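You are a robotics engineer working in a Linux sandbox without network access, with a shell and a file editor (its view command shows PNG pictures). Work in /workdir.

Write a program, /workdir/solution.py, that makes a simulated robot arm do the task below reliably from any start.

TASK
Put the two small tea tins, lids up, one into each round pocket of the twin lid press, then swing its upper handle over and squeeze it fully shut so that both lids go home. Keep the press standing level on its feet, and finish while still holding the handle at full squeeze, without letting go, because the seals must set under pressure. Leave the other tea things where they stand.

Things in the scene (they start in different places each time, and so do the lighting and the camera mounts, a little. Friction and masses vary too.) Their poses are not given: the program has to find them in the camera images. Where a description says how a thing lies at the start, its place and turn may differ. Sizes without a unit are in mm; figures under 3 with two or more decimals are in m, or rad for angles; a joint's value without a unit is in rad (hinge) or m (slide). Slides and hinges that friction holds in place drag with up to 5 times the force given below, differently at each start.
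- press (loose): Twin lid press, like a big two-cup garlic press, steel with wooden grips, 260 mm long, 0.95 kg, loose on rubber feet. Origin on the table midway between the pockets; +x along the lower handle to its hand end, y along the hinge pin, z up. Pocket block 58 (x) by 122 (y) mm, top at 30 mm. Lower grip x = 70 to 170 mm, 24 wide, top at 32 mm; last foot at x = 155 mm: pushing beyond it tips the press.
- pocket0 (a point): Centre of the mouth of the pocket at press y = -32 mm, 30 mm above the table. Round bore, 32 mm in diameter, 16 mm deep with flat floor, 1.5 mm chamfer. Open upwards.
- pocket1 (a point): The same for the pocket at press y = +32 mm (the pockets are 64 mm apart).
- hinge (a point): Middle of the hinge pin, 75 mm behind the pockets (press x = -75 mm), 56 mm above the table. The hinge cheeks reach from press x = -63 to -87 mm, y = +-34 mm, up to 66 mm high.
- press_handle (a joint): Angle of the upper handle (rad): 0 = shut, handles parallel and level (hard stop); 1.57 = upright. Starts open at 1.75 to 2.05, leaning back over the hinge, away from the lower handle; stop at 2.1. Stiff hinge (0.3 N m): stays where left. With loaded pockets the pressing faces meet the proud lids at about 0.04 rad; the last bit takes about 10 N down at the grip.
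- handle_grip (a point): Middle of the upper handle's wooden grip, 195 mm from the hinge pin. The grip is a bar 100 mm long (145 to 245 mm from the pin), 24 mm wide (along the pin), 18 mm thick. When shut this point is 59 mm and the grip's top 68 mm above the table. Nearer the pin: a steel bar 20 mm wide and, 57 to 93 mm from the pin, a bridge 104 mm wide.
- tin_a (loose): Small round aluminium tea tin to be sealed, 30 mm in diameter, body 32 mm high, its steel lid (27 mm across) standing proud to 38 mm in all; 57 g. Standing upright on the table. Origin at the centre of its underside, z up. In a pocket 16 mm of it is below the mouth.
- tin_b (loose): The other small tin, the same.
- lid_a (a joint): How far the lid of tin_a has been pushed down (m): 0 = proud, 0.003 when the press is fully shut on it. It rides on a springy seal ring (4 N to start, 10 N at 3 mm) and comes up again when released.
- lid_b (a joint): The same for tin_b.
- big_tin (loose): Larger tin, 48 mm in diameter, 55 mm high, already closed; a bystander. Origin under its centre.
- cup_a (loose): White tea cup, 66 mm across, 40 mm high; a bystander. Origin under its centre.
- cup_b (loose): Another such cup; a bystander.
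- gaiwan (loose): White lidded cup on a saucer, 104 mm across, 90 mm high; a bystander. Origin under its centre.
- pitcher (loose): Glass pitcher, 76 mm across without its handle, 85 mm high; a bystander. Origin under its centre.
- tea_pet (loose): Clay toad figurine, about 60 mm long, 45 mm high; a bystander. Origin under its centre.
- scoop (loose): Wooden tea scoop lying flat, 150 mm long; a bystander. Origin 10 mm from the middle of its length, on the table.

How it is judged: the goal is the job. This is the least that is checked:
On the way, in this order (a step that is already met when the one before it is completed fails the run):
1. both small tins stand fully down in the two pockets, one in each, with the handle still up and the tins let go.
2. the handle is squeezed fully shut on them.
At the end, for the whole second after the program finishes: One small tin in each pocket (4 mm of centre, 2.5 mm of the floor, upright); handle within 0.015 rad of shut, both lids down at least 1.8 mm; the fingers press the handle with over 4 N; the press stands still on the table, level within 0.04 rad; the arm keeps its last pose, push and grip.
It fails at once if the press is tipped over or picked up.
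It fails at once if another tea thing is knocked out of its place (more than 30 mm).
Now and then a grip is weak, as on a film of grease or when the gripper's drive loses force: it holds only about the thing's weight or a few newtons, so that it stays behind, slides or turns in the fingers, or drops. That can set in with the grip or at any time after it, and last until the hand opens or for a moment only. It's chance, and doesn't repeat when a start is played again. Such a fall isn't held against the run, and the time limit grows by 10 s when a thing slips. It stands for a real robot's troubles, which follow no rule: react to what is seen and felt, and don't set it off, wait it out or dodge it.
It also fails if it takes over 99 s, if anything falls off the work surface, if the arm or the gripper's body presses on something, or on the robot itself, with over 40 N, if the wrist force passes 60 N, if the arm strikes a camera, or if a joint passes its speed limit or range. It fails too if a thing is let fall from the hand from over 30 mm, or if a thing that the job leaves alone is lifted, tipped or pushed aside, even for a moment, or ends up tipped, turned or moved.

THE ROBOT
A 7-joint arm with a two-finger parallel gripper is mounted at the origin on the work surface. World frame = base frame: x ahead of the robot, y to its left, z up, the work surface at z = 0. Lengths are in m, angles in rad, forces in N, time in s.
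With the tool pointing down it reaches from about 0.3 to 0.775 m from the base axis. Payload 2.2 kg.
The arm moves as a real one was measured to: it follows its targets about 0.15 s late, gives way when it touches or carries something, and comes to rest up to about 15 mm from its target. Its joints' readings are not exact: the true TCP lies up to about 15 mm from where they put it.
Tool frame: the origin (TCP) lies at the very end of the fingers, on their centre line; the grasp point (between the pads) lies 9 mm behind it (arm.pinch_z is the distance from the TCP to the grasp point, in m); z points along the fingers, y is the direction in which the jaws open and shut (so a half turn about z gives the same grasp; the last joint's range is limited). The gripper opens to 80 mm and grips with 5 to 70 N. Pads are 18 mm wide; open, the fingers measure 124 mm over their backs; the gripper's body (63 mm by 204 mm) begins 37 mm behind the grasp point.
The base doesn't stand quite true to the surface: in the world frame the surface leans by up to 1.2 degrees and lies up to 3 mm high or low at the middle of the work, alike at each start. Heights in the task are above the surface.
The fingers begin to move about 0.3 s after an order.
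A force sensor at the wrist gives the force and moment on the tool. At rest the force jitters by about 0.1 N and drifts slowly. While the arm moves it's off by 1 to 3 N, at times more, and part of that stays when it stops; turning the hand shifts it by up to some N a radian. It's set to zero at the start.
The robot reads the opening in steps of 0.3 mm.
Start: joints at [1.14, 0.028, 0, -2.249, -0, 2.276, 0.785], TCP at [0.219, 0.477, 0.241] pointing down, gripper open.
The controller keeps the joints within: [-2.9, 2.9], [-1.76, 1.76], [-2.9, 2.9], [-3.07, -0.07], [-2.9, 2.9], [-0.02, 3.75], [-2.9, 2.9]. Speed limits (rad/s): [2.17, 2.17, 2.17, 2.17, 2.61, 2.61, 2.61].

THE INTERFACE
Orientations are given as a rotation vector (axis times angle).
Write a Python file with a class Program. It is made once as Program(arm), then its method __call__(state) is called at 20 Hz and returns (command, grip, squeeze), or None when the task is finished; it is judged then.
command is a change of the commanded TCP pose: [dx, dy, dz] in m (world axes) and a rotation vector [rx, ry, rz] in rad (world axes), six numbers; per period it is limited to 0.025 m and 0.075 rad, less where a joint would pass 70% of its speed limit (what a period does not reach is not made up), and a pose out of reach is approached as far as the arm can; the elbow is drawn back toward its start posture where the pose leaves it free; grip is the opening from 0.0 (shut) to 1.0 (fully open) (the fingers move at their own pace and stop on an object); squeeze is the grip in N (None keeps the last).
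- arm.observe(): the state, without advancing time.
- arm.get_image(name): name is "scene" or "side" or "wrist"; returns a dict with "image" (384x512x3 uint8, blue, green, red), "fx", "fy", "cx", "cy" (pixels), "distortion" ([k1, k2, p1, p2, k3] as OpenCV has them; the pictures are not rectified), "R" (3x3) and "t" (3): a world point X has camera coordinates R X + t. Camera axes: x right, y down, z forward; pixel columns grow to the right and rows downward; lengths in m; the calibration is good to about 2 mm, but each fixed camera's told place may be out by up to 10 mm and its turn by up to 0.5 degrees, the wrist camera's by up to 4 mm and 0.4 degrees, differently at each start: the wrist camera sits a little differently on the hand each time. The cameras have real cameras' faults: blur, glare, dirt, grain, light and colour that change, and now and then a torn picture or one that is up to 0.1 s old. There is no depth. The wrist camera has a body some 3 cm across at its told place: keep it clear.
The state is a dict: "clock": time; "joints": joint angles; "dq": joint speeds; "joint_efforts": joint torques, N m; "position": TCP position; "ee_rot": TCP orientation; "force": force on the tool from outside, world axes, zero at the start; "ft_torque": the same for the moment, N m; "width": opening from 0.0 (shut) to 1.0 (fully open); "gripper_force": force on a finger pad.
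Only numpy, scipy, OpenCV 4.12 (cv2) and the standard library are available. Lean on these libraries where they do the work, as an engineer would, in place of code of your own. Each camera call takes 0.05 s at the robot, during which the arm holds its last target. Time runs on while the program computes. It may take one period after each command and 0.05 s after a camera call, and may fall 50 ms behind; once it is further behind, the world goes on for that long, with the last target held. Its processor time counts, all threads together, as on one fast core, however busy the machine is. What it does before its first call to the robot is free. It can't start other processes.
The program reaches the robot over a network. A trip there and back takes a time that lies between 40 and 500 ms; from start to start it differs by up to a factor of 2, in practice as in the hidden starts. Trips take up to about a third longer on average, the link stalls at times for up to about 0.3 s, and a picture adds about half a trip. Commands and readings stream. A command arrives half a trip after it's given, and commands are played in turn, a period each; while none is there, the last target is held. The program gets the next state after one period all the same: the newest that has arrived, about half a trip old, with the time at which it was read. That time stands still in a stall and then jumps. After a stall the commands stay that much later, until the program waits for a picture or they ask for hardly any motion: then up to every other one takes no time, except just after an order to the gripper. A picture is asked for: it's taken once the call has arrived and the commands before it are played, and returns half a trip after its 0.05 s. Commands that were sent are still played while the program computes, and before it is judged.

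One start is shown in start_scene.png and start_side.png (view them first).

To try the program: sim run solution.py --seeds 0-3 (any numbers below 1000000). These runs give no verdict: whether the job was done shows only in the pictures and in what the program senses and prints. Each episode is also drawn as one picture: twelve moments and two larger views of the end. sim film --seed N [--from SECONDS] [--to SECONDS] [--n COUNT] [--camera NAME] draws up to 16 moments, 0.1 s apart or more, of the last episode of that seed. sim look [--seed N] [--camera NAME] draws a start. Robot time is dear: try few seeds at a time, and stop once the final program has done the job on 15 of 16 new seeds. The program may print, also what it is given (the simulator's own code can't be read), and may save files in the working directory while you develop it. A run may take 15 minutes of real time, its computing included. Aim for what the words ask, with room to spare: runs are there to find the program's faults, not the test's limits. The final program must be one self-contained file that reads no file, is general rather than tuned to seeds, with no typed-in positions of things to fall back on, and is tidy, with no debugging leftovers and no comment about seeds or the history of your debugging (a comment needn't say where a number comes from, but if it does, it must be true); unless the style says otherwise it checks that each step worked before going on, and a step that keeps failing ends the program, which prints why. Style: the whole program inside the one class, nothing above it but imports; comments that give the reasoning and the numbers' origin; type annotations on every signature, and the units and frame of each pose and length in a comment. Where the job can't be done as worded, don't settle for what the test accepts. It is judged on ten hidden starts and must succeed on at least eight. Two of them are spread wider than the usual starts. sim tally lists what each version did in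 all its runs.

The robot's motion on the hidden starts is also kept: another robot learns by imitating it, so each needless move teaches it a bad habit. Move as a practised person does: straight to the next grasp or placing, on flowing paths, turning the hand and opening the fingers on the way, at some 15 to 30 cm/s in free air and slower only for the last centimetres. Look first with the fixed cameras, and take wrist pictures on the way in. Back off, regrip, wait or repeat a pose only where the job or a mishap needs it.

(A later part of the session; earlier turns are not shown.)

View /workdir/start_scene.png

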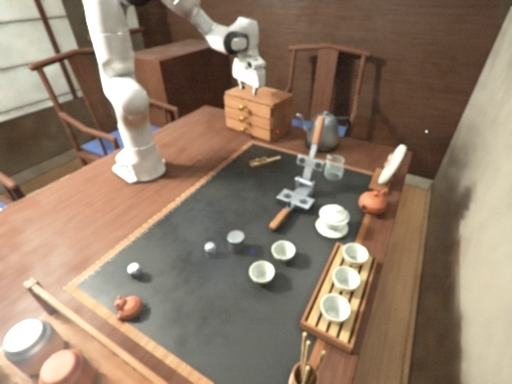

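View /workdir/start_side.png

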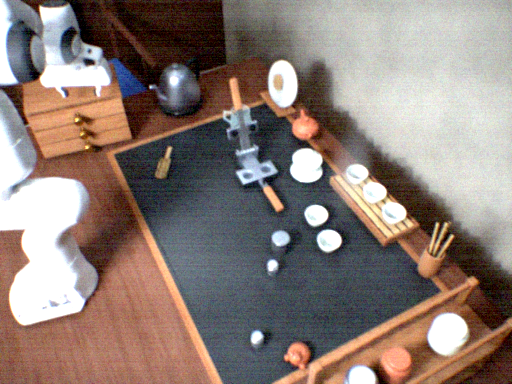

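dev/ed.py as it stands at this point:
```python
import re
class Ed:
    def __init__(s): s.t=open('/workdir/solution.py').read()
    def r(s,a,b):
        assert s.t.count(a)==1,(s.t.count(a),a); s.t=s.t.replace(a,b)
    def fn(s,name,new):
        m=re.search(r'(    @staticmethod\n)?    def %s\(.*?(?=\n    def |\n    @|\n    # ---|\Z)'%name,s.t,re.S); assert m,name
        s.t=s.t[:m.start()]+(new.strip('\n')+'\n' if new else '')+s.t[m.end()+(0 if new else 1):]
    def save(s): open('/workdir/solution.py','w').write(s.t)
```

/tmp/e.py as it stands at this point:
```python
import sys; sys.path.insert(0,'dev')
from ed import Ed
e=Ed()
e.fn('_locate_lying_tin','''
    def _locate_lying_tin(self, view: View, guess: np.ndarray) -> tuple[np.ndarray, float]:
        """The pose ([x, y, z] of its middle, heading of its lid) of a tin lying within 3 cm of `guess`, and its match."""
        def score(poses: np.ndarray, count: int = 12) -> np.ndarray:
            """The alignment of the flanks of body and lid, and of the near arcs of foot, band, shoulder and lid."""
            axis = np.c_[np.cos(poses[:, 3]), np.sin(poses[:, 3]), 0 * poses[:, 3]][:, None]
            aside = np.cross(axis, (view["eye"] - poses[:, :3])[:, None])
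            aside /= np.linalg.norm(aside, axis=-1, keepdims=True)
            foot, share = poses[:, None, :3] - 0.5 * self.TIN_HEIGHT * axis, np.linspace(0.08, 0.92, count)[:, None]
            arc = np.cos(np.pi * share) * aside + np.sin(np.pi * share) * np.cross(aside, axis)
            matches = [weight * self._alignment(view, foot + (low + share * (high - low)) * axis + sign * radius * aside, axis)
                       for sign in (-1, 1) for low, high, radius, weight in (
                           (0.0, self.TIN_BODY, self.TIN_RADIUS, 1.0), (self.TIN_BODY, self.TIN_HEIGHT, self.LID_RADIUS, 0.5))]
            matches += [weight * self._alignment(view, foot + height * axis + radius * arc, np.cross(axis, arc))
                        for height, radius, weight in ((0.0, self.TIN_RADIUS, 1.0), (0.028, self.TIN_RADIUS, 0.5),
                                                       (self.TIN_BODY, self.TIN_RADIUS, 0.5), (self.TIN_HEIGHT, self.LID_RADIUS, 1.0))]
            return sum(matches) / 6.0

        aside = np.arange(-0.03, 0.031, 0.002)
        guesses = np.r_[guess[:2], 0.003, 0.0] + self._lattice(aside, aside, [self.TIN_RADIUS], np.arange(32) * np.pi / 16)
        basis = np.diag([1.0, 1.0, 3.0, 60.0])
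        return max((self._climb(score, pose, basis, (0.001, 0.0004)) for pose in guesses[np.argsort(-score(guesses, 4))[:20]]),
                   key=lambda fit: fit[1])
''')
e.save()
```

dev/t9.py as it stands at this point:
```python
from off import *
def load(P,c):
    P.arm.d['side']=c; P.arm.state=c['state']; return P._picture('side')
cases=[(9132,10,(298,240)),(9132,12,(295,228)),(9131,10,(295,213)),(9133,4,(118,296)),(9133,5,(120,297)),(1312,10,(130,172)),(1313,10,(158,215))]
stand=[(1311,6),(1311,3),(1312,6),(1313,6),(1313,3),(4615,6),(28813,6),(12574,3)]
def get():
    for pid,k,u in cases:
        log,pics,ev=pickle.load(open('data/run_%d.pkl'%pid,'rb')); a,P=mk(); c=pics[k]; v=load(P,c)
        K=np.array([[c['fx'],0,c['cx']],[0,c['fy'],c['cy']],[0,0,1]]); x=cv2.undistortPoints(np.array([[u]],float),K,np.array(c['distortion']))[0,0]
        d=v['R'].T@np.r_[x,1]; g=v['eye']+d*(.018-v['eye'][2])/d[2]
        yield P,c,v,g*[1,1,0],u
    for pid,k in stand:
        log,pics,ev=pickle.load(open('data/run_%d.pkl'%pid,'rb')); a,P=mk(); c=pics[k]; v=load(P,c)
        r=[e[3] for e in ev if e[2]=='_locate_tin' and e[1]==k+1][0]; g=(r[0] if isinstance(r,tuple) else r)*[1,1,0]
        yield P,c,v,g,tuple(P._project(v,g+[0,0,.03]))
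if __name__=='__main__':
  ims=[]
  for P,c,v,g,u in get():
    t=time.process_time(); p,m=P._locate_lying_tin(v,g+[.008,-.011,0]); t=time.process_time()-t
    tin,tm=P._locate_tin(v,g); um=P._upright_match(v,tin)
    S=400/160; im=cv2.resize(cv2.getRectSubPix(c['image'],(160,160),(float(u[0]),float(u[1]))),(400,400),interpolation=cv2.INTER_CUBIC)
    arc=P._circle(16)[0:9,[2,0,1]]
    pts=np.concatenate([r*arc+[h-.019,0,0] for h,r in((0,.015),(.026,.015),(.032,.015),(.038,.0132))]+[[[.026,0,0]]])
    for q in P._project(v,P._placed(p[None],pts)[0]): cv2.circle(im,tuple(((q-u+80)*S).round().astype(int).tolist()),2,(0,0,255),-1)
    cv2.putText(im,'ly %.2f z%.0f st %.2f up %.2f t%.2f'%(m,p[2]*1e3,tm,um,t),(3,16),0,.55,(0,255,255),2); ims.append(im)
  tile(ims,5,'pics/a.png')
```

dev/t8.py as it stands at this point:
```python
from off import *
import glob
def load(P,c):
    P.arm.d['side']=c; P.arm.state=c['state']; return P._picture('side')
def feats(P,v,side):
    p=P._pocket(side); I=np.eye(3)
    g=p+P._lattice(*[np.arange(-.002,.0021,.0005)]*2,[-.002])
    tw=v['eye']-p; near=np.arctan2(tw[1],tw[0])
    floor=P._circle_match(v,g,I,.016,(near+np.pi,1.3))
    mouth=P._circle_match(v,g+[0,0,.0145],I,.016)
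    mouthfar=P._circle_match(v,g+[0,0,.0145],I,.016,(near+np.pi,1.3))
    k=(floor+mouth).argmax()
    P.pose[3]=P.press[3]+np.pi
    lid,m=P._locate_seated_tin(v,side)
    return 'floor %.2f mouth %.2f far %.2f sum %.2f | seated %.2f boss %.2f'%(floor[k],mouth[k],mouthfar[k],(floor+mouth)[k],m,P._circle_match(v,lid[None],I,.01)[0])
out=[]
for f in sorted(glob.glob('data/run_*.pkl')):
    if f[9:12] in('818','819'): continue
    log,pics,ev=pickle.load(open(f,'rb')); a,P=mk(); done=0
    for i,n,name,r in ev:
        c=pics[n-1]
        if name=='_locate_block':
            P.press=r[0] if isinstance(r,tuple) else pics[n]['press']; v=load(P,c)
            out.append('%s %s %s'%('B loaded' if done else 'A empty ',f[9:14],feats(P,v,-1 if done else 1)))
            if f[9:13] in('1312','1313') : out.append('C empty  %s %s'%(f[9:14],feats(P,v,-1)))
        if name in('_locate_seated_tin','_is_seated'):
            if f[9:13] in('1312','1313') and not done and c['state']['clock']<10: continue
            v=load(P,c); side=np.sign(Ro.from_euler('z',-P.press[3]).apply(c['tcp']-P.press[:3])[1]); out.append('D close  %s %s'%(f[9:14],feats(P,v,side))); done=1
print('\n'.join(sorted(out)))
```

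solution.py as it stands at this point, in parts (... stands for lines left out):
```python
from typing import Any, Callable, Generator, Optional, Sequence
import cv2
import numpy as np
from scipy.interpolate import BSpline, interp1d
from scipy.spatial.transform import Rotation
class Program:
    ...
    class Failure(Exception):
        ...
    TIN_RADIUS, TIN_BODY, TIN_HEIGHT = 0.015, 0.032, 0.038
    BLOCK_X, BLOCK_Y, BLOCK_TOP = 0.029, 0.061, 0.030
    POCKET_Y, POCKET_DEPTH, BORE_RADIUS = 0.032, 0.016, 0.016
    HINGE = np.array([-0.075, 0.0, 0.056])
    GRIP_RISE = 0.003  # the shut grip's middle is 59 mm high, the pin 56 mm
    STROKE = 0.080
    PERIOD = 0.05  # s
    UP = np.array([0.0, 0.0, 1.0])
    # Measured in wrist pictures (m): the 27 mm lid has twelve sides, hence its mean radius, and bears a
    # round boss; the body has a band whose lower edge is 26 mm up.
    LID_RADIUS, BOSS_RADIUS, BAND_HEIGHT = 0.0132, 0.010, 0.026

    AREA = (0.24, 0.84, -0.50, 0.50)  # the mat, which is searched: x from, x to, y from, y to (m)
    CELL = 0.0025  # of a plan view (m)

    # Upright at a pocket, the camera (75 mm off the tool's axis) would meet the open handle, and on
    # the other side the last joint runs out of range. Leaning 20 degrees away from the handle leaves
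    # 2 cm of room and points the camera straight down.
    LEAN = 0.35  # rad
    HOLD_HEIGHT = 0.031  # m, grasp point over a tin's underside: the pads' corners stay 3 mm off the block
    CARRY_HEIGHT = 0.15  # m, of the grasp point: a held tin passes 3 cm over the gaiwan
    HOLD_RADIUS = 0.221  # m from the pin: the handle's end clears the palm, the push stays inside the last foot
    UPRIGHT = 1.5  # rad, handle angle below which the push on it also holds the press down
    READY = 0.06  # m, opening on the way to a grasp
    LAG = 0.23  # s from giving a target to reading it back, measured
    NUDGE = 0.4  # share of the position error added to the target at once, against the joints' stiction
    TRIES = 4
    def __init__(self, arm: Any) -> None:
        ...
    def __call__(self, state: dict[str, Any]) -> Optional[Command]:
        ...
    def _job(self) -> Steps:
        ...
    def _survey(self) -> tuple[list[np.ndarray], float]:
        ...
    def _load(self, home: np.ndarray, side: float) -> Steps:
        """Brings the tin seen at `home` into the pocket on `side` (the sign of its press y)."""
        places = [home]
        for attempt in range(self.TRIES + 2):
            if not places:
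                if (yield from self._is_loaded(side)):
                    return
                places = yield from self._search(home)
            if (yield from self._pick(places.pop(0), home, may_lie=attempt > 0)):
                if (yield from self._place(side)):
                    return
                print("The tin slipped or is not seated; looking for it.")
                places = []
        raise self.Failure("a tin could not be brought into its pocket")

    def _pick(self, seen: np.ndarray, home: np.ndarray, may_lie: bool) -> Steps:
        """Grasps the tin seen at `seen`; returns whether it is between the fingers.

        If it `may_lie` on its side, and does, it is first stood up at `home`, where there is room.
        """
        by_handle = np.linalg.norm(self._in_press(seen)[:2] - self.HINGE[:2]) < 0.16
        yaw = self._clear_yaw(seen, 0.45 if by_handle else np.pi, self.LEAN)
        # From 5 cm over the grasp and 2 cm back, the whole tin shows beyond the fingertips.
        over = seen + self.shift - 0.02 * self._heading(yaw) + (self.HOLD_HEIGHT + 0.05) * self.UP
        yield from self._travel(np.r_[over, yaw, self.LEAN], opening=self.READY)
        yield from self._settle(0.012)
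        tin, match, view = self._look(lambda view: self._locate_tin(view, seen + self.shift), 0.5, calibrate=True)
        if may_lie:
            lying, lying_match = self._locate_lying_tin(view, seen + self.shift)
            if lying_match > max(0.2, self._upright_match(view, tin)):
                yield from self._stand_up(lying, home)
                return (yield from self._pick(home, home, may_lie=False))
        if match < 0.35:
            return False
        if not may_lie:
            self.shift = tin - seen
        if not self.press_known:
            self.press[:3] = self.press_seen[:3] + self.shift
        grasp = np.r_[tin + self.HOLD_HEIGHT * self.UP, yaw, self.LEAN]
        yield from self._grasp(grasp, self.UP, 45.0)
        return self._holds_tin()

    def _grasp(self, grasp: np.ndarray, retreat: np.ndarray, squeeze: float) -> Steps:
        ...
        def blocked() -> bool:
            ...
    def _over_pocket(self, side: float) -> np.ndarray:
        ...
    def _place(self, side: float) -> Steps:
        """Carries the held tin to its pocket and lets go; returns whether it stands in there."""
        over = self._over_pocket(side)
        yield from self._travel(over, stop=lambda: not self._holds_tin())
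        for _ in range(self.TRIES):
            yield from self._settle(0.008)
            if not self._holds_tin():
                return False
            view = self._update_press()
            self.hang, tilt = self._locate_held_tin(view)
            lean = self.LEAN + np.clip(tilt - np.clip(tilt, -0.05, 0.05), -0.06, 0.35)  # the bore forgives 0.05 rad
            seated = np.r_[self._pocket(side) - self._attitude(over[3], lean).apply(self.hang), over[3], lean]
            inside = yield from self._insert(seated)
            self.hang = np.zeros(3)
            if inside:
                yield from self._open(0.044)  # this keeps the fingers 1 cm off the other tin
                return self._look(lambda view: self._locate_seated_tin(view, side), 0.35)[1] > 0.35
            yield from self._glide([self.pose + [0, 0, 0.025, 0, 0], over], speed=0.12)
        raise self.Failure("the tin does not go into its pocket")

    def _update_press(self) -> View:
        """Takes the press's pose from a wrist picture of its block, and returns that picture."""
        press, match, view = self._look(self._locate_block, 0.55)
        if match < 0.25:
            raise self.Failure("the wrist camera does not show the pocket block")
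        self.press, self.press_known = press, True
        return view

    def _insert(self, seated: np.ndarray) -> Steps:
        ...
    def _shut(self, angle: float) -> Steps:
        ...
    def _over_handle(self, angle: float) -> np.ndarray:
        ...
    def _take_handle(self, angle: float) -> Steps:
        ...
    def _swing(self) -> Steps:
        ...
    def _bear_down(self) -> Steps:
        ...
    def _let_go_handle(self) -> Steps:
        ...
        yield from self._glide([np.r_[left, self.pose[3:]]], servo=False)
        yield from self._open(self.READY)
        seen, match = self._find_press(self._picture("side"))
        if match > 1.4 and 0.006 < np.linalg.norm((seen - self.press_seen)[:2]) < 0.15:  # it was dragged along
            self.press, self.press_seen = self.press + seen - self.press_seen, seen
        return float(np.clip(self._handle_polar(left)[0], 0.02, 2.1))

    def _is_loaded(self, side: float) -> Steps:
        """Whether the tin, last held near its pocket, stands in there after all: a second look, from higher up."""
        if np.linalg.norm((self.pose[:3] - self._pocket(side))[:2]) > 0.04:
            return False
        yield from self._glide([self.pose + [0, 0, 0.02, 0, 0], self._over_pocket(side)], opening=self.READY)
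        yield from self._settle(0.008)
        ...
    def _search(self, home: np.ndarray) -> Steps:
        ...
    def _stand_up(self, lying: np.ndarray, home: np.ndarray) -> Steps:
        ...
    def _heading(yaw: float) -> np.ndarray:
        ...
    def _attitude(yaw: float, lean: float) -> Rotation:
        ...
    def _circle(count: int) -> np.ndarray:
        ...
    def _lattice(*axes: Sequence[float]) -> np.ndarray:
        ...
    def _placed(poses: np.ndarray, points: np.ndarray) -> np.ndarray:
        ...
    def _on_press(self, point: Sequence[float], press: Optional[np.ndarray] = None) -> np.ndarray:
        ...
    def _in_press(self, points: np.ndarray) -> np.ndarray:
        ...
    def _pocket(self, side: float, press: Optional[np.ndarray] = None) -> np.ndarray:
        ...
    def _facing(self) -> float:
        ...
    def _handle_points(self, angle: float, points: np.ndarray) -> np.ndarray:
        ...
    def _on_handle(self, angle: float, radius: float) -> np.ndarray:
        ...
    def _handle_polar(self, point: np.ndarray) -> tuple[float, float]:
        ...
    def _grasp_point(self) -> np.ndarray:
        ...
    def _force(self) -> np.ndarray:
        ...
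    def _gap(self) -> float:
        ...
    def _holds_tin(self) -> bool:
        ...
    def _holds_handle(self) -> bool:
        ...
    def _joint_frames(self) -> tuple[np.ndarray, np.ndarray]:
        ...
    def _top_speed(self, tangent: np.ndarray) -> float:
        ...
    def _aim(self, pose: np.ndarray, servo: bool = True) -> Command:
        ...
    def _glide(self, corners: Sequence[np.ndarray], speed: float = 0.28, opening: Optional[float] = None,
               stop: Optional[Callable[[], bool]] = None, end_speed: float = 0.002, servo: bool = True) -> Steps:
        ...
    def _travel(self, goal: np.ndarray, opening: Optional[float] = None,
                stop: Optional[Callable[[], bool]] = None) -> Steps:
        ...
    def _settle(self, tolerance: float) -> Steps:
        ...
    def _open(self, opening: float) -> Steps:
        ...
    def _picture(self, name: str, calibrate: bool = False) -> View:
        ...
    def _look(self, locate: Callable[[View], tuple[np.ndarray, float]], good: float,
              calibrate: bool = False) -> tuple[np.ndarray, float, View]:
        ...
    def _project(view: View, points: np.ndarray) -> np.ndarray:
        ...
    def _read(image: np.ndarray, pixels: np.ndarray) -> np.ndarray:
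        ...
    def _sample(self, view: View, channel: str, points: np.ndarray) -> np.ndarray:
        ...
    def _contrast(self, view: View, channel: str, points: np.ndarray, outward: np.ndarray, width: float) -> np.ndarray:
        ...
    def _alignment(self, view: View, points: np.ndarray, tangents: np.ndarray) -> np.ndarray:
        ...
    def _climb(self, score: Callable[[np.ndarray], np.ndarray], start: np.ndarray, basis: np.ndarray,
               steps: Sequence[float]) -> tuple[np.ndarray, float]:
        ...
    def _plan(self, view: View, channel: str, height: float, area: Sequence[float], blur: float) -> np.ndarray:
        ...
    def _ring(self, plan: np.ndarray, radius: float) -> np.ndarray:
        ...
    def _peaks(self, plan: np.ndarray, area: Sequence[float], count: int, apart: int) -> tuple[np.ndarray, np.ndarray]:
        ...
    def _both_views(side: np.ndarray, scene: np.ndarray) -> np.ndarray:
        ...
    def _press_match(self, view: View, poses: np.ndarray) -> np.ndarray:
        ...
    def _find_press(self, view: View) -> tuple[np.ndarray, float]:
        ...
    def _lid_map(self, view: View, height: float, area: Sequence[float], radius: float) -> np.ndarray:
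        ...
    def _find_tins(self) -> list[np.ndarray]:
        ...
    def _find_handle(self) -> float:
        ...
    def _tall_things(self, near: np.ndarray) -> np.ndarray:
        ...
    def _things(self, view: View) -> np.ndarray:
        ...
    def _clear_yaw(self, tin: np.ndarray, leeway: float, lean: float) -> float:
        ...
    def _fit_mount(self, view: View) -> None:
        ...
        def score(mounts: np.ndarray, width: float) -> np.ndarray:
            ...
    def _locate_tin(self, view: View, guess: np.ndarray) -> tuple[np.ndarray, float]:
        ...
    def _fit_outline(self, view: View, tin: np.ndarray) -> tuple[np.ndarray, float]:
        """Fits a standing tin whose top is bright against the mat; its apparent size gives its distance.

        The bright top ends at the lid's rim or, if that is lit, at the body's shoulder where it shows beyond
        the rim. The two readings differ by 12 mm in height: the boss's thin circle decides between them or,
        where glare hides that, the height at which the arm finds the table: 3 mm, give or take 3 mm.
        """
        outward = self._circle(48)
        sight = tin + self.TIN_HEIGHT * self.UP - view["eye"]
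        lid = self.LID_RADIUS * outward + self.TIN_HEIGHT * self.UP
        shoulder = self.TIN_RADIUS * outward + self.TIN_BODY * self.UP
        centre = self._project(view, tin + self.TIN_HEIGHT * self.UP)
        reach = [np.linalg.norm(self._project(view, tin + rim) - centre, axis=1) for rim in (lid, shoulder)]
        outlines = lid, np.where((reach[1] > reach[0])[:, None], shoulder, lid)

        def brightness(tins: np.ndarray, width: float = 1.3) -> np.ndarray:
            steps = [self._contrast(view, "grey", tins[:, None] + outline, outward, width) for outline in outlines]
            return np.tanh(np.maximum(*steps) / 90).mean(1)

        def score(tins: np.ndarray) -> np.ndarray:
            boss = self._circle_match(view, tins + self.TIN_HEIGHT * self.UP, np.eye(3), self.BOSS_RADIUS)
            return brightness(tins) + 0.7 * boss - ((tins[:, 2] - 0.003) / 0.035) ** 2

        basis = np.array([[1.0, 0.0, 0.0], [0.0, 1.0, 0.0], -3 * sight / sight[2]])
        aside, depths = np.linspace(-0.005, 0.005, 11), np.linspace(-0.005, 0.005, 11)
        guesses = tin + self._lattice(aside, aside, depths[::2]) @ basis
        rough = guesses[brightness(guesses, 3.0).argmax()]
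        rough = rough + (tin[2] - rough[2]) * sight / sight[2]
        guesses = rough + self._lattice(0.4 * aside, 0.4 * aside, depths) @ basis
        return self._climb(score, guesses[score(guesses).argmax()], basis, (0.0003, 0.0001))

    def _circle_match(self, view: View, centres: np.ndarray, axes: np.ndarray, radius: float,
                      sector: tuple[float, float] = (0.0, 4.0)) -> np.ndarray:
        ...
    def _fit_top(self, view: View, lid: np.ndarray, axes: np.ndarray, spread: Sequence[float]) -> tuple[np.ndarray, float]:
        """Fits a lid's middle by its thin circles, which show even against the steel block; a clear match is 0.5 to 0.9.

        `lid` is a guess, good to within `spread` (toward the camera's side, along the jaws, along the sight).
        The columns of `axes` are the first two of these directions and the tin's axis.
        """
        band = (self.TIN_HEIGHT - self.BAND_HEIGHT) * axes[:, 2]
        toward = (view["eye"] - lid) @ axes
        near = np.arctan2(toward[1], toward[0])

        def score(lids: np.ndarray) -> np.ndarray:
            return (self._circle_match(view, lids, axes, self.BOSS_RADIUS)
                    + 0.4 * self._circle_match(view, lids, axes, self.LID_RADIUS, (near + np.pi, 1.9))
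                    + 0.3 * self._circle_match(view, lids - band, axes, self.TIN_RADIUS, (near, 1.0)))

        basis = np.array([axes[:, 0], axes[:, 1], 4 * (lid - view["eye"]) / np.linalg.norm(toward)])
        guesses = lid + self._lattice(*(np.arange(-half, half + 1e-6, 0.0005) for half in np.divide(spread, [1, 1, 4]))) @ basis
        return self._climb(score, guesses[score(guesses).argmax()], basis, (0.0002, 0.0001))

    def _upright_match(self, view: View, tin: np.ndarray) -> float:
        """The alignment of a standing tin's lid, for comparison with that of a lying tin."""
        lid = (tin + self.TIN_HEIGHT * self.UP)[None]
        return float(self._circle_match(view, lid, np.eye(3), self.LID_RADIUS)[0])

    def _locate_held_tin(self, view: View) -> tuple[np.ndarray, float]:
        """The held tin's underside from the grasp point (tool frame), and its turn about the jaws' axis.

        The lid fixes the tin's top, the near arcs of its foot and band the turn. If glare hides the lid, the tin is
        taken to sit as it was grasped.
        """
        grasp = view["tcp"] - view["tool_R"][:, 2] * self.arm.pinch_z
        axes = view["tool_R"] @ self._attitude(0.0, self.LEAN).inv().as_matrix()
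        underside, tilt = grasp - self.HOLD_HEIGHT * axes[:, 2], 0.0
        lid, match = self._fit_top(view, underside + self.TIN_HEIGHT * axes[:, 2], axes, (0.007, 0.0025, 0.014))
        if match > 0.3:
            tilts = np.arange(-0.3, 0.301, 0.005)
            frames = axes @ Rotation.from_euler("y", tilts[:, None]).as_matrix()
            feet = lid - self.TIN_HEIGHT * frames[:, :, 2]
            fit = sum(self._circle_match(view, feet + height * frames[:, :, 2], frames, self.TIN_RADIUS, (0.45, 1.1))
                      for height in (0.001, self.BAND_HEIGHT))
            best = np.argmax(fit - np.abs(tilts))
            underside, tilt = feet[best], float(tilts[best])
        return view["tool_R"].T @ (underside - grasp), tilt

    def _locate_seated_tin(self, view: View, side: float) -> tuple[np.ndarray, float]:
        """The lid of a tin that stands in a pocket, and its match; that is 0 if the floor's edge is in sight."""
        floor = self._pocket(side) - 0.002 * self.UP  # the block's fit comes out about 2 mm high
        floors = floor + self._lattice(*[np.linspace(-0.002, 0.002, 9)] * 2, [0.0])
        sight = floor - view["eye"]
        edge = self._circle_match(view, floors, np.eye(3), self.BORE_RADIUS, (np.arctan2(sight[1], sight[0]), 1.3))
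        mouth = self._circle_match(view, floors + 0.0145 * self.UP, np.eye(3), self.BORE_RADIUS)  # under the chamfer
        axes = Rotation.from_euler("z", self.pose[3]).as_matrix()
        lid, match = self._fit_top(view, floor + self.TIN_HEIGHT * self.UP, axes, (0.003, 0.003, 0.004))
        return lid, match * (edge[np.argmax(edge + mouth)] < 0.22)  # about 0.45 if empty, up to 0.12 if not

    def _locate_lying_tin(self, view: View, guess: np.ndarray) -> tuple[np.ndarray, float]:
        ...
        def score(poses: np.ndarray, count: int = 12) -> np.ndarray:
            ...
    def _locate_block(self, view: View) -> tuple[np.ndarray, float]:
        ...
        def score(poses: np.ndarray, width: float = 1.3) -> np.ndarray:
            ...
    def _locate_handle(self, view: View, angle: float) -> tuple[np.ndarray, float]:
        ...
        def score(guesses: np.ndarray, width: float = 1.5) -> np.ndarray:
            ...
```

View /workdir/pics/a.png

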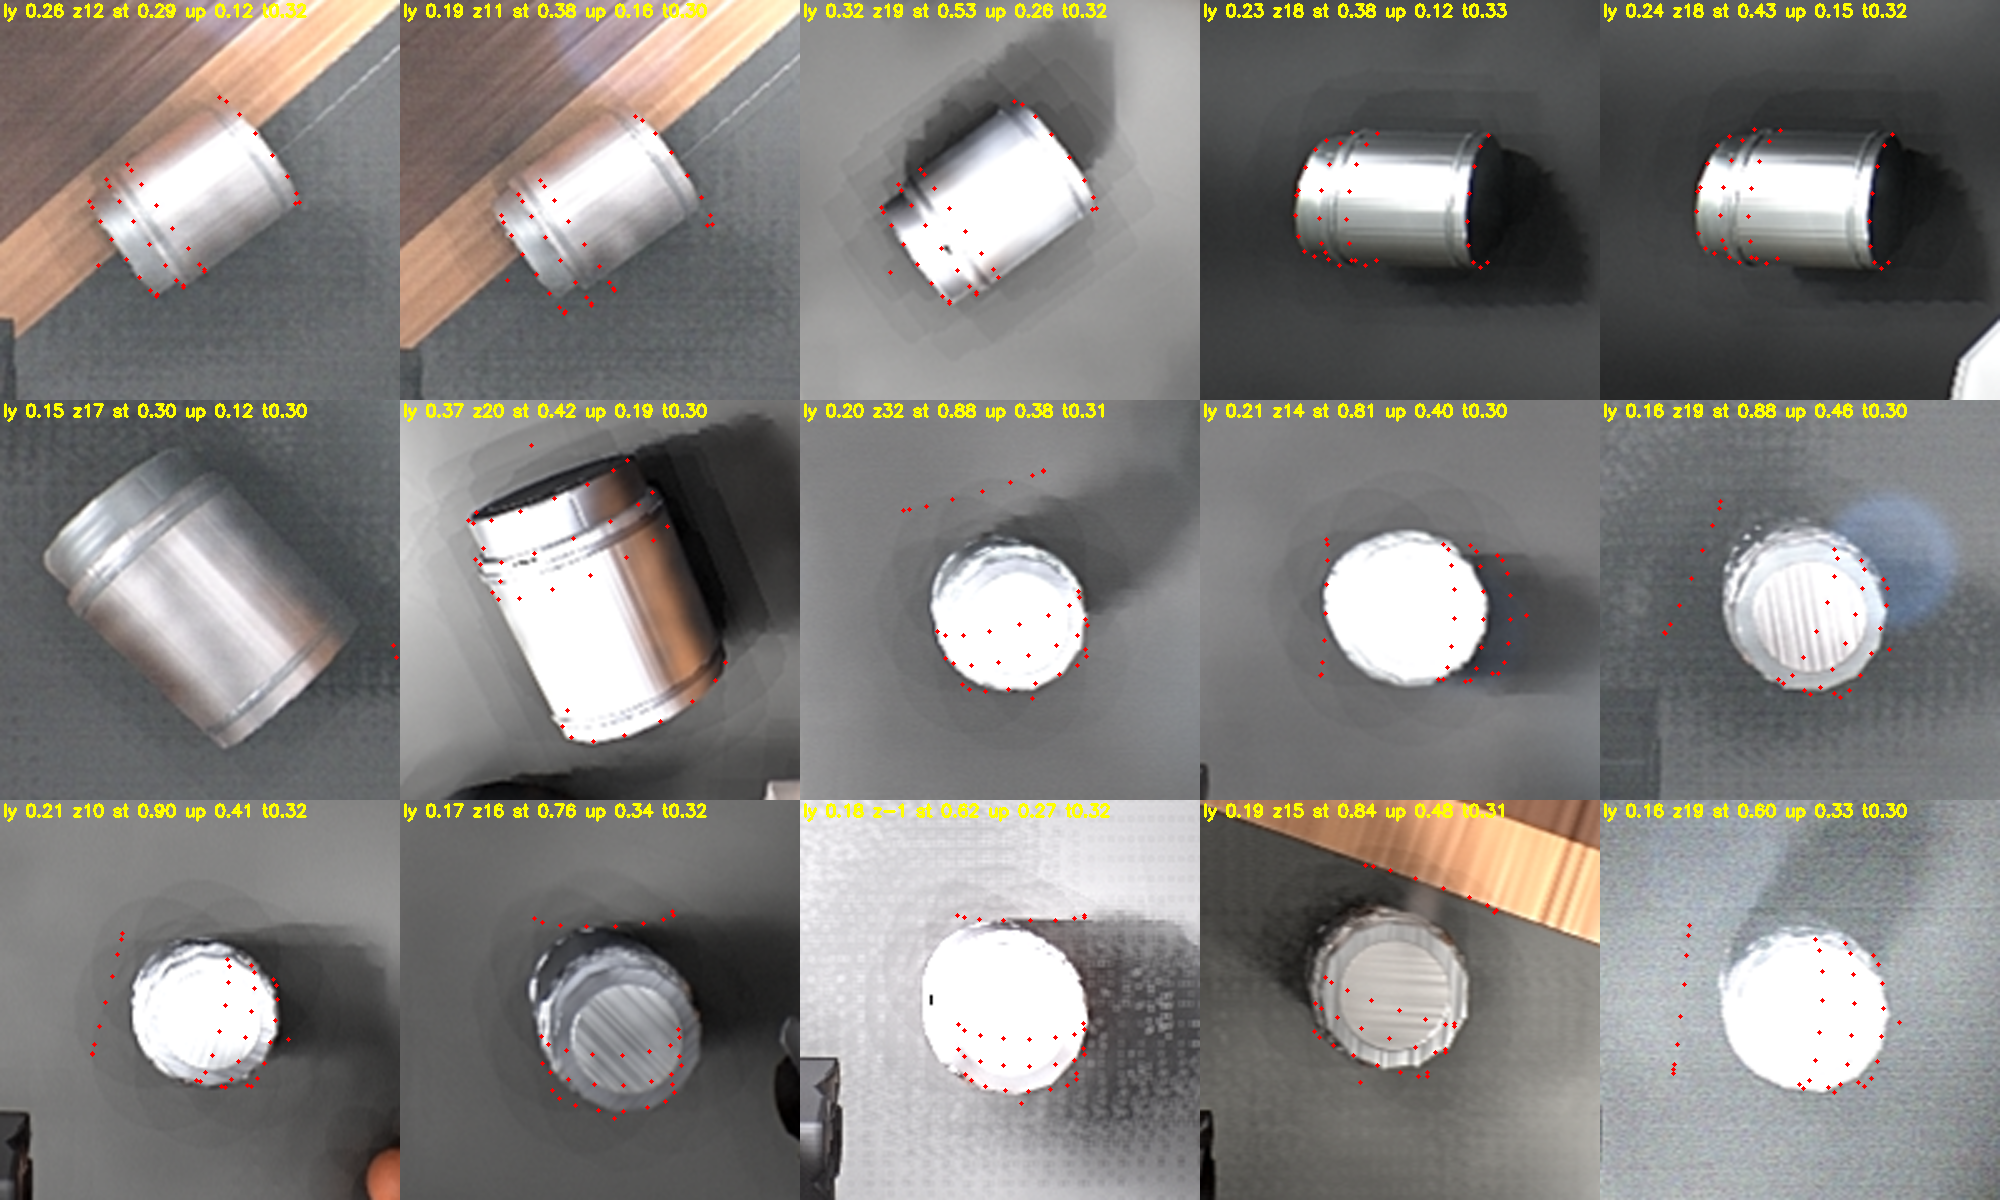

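```bash
cd /workdir; cat > /tmp/e.py <<'E'
import sys; sys.path.insert(0,'dev')
from ed import Ed
e=Ed()
e.r('''            matches += [weight * self._alignment(view, foot + height * axis + radius * arc, np.cross(axis, arc))
                        for height, radius, weight in ((0.0, self.TIN_RADIUS, 1.0), (0.028, self.TIN_RADIUS, 0.5),
                                                       (self.TIN_BODY, self.TIN_RADIUS, 0.5), (self.TIN_HEIGHT, self.LID_RADIUS, 1.0))]
''','''            matches += [weight * self._alignment(view, foot + height * axis + radius * arc, np.cross(axis, arc))
                        for height, radius, weight in rings]
''')
e.r('''        def score(poses: np.ndarray, count: int = 12) -> np.ndarray:
            """The alignment of the flanks of body and lid, and of the near arcs of foot, band, shoulder and lid."""''','''        rings = ((0.0, self.TIN_RADIUS, 1.0), (0.030, self.TIN_RADIUS, 0.5),  # height, radius and weight
                 (self.TIN_BODY, self.TIN_RADIUS, 0.5), (self.TIN_HEIGHT, self.LID_RADIUS, 1.0))

        def score(poses: np.ndarray, count: int = 12) -> np.ndarray:
            """The alignment of the flanks of body and lid, and of the near arcs of foot, bead, shoulder and lid."""''')
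e.r("basis = np.diag([1.0, 1.0, 3.0, 60.0])","basis = np.diag([1.0, 1.0, 0.0, 60.0])[[0, 1, 3]]")
e.r("np.r_[guess[:2], 0.003, 0.0] +","np.r_[guess[:2], self.TABLE, 0.0] +")
e.r("((tins[:, 2] - 0.003) / 0.035) ** 2","((tins[:, 2] - self.TABLE) / 0.035) ** 2")
e.r("the height at which the arm finds the table: 3 mm, give or take 3 mm.","the height at which the table is expected.")
e.r("    CELL = 0.0025","    TABLE = 0.003  # m, the height at which the arm finds the table, give or take 3 mm\n    CELL = 0.0025")
e.r("round boss; the body has a band whose lower edge is 26 mm up.","round boss; the bead round the body looks from above like a circle 26 mm up.")
e.t=e.t.replace("BAND_HEIGHT","BEAD_HEIGHT").replace("lids - band","lids - bead").replace("        band = (","        bead = (").replace("foot and band","foot and bead")
e.fn('_upright_match','')
e.r("if lying_match > max(0.2, self._upright_match(view, tin)):","if lying_match > max(0.14, 0.4 * match):  # the ratio is under 0.3 for a standing tin")
e.r('''                if (yield from self._is_loaded(side)):
                    return
''','')
e.fn('_is_loaded','')
e.r('''            if inside:
                yield from self._open(0.044)  # this keeps the fingers 1 cm off the other tin
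                return self._look(lambda view: self._locate_seated_tin(view, side), 0.35)[1] > 0.35
''','''            if inside or not self._holds_tin():  # one that slips out here may still drop in
                yield from self._open(0.044)  # this keeps the fingers 1 cm off the other tin
                return (yield from self._is_seated(side))
''')
e.r('''    def _update_press(self)''','''    def _is_seated(self, side: float) -> Steps:
        """Whether the tin just let go stands in its pocket. Glare weakens the match, so a doubt gets a second look."""
        if self._look(lambda view: self._locate_seated_tin(view, side), 0.35)[1] > 0.35:
            return True
        yield from self._glide([self.pose + [0, 0, 0.02, 0, 0], self._over_pocket(side)])
        yield from self._settle(0.008)
        view = self._update_press()
        return self._locate_seated_tin(view, side)[1] > 0.1

    def _update_press(self)''')
e.r('''        floors = floor + self._lattice(*[np.linspace(-0.002, 0.002, 9)] * 2, [0.0])
        sight = floor - view["eye"]
''','''        sight = floor - view["eye"]
        shifts = np.linspace(-0.002, 0.002, 9)
        floors = floor + self._lattice(shifts, shifts, shifts[::2]) @ np.r_[np.eye(3)[:2], [2 * sight / sight[2]]]
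''')
e.save()
E
python3 /tmp/e.py; sed -i 's/; um=P._upright_match(v,tin)/; um=0/' dev/t9.py; python3 dev/t9.py
python3 - <<'E'
t=open('dev/t8.py').read()
t=t.replace("g=p+P._lattice(*[np.arange(-.002,.0021,.0005)]*2,[-.002])","s=p-v['eye']; sh=np.linspace(-.002,.002,9); g=p-[0,0,.002]+P._lattice(sh,sh,sh[::2])@np.r_[np.eye(3)[:2],[2*s/s[2]]]")
t=t.replace("if f[9:13] in('1312','1313') : out","if f[9:13] in('1312','1313','9131','9132','9133') : out").replace("if f[9:13] in('1312','1313') and","if f[9:13] in('1312','1313','9131','9132','9133') and")
t=t.replace("    return 'floor","    return 'floor").replace("floor[k],mouth[k],mouthfar[k]","floor[k],mouth[k],floor.max()")
open('dev/t8.py','w').write(t)
E
python3 dev/t8.py
```

View /workdir/pics/a.png

```text
A empty  12571 floor 0.28 mouth 0.31 far 0.29 sum 0.60 | seated 0.00 boss 0.12
A empty  12574 floor 0.28 mouth 0.29 far 0.28 sum 0.57 | seated 0.00 boss 0.03
A empty  12574 floor 0.33 mouth 0.28 far 0.33 sum 0.61 | seated 0.00 boss 0.04
A empty  1311. floor 0.47 mouth 0.28 far 0.47 sum 0.75 | seated 0.00 boss -0.00
A empty  1312. floor 0.09 mouth 0.34 far 0.10 sum 0.43 | seated 0.31 boss 0.07
A empty  1312. floor 0.32 mouth 0.38 far 0.33 sum 0.70 | seated 0.00 boss -0.07
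A empty  1313. floor 0.10 mouth 0.33 far 0.17 sum 0.43 | seated 0.33 boss 0.08
A empty  1313. floor 0.34 mouth 0.36 far 0.34 sum 0.70 | seated 0.00 boss 0.00
A empty  16824 floor 0.31 mouth 0.36 far 0.31 sum 0.66 | seated 0.00 boss -0.04
A empty  16825 floor 0.27 mouth 0.28 far 0.29 sum 0.55 | seated 0.00 boss 0.01
A empty  16828 floor 0.34 mouth 0.32 far 0.34 sum 0.65 | seated 0.00 boss 0.07
A empty  16832 floor 0.19 mouth 0.36 far 0.21 sum 0.55 | seated 0.11 boss -0.03
A empty  21546 floor 0.27 mouth 0.38 far 0.27 sum 0.65 | seated 0.00 boss -0.02
A empty  28810 floor 0.30 mouth 0.35 far 0.33 sum 0.65 | seated 0.00 boss 0.06
A empty  28811 floor 0.33 mouth 0.26 far 0.34 sum 0.59 | seated 0.00 boss 0.11
A empty  28813 floor 0.23 mouth 0.28 far 0.24 sum 0.51 | seated 0.00 boss 0.09
A empty  28814 floor 0.39 mouth 0.28 far 0.39 sum 0.66 | seated 0.00 boss -0.03
A empty  4613. floor 0.26 mouth 0.09 far 0.29 sum 0.35 | seated 0.00 boss 0.10
A empty  4614. floor 0.15 mouth 0.05 far 0.17 sum 0.20 | seated 0.07 boss 0.01
A empty  4614. floor 0.21 mouth 0.08 far 0.21 sum 0.29 | seated 0.08 boss 0.03
A empty  4615. floor 0.50 mouth 0.24 far 0.51 sum 0.75 | seated 0.00 boss 0.00
A empty  9131. floor 0.32 mouth 0.36 far 0.32 sum 0.68 | seated 0.00 boss 0.02
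A empty  9132. floor 0.32 mouth 0.39 far 0.33 sum 0.71 | seated 0.00 boss -0.06
A empty  9133. floor 0.09 mouth 0.38 far 0.21 sum 0.47 | seated 0.34 boss 0.06
A empty  9133. floor 0.29 mouth 0.38 far 0.30 sum 0.66 | seated 0.00 boss -0.02
B loaded 12571 floor 0.04 mouth 0.22 far 0.05 sum 0.26 | seated 0.60 boss 0.44
B loaded 12574 floor -0.01 mouth 0.19 far -0.01 sum 0.18 | seated 0.34 boss 0.18
B loaded 1311. floor -0.00 mouth 0.23 far 0.02 sum 0.23 | seated 0.34 boss 0.16
B loaded 16824 floor 0.01 mouth 0.26 far 0.02 sum 0.27 | seated 0.38 boss 0.19
B loaded 16825 floor 0.03 mouth 0.23 far 0.05 sum 0.26 | seated 0.36 boss 0.16
B loaded 16828 floor -0.01 mouth 0.23 far -0.01 sum 0.22 | seated 0.74 boss 0.46
B loaded 16828 floor 0.00 mouth 0.22 far 0.02 sum 0.22 | seated 0.77 boss 0.47
B loaded 16828 floor 0.02 mouth 0.25 far 0.02 sum 0.28 | seated 0.77 boss 0.48
B loaded 16828 floor 0.02 mouth 0.25 far 0.07 sum 0.27 | seated 0.74 boss 0.45
B loaded 16832 floor -0.00 mouth 0.24 far 0.01 sum 0.23 | seated 0.55 boss 0.31
B loaded 28810 floor -0.03 mouth 0.18 far -0.03 sum 0.14 | seated 0.64 boss 0.43
B loaded 28811 floor 0.13 mouth 0.24 far 0.14 sum 0.37 | seated 0.45 boss 0.21
B loaded 28813 floor -0.02 mouth 0.22 far -0.00 sum 0.20 | seated 0.43 boss 0.25
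B loaded 28814 floor 0.01 mouth 0.23 far 0.03 sum 0.25 | seated 0.35 boss 0.22
B loaded 4613. floor 0.01 mouth 0.25 far 0.03 sum 0.25 | seated 0.20 boss 0.00
B loaded 4614. floor 0.05 mouth 0.32 far 0.05 sum 0.36 | seated 0.63 boss 0.38
B loaded 4615. floor 0.01 mouth 0.20 far 0.02 sum 0.20 | seated 0.14 boss 0.00
C empty  1312. floor 0.20 mouth 0.46 far 0.25 sum 0.66 | seated 0.40 boss 0.08
C empty  1312. floor 0.44 mouth 0.39 far 0.45 sum 0.83 | seated 0.00 boss 0.11
C empty  1313. floor 0.48 mouth 0.41 far 0.49 sum 0.89 | seated 0.00 boss 0.14
C empty  1313. floor 0.58 mouth 0.44 far 0.60 sum 1.02 | seated 0.00 boss 0.11
C empty  9131. floor 0.46 mouth 0.40 far 0.47 sum 0.85 | seated 0.00 boss 0.23
C empty  9132. floor 0.22 mouth 0.45 far 0.25 sum 0.67 | seated 0.39 boss 0.08
C empty  9133. floor 0.21 mouth 0.47 far 0.21 sum 0.68 | seated 0.38 boss 0.07
C empty  9133. floor 0.45 mouth 0.39 far 0.45 sum 0.84 | seated 0.00 boss 0.10
D close  12571 floor 0.04 mouth 0.24 far 0.06 sum 0.29 | seated 0.62 boss 0.39
D close  12571 floor 0.09 mouth 0.24 far 0.11 sum 0.33 | seated 0.84 boss 0.52
D close  12574 floor -0.00 mouth 0.20 far 0.01 sum 0.19 | seated 0.33 boss 0.16
D close  12574 floor -0.00 mouth 0.22 far 0.03 sum 0.22 | seated 0.47 boss 0.26
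D close  1311. floor -0.09 mouth 0.25 far -0.07 sum 0.17 | seated 0.67 boss 0.41
D close  1311. floor 0.15 mouth 0.36 far 0.15 sum 0.50 | seated 0.65 boss 0.36
D close  1312. floor -0.11 mouth 0.16 far -0.11 sum 0.05 | seated 0.57 boss 0.36
D close  1313. floor -0.00 mouth 0.30 far 0.01 sum 0.30 | seated 0.71 boss 0.47
D close  16824 floor -0.05 mouth 0.24 far -0.04 sum 0.19 | seated 0.68 boss 0.43
D close  16824 floor -0.05 mouth 0.31 far 0.02 sum 0.26 | seated 0.75 boss 0.43
D close  16825 floor 0.01 mouth 0.20 far 0.02 sum 0.21 | seated 0.50 boss 0.30
D close  16825 floor 0.02 mouth 0.23 far 0.04 sum 0.25 | seated 0.42 boss 0.24
D close  16828 floor -0.04 mouth 0.23 far -0.03 sum 0.19 | seated 0.63 boss 0.38
D close  16832 floor 0.07 mouth 0.31 far 0.12 sum 0.38 | seated 0.72 boss 0.44
D close  16832 floor 0.10 mouth 0.25 far 0.12 sum 0.35 | seated 0.58 boss 0.35
D close  28810 floor -0.01 mouth 0.20 far -0.01 sum 0.19 | seated 0.75 boss 0.44
D close  28810 floor 0.01 mouth 0.24 far 0.02 sum 0.25 | seated 0.67 boss 0.41
D close  28811 floor -0.01 mouth 0.22 far 0.02 sum 0.21 | seated 0.37 boss 0.15
D close  28811 floor -0.05 mouth 0.25 far -0.03 sum 0.19 | seated 0.50 boss 0.24
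D close  28813 floor -0.02 mouth 0.10 far -0.02 sum 0.08 | seated 0.45 boss 0.25
D close  28813 floor 0.02 mouth 0.25 far 0.04 sum 0.28 | seated 0.53 boss 0.27
D close  28814 floor -0.05 mouth 0.23 far 0.01 sum 0.18 | seated 0.50 boss 0.23
D close  28814 floor 0.03 mouth 0.21 far 0.03 sum 0.24 | seated 0.48 boss 0.19
D close  4613. floor -0.01 mouth 0.26 far 0.01 sum 0.25 | seated 0.44 boss 0.26
D close  4613. floor -0.04 mouth 0.30 far -0.00 sum 0.25 | seated 0.67 boss 0.47
D close  4614. floor -0.10 mouth 0.15 far -0.07 sum 0.05 | seated 0.75 boss 0.46
D close  4614. floor -0.17 mouth 0.23 far -0.14 sum 0.06 | seated 0.78 boss 0.48
D close  4615. floor 0.03 mouth 0.27 far 0.05 sum 0.29 | seated 0.44 boss 0.20
D close  4615. floor 0.10 mouth 0.27 far 0.13 sum 0.37 | seated 0.67 boss 0.44
D close  9133. floor 0.01 mouth 0.28 far 0.04 sum 0.29 | seated 0.80 boss 0.49
```

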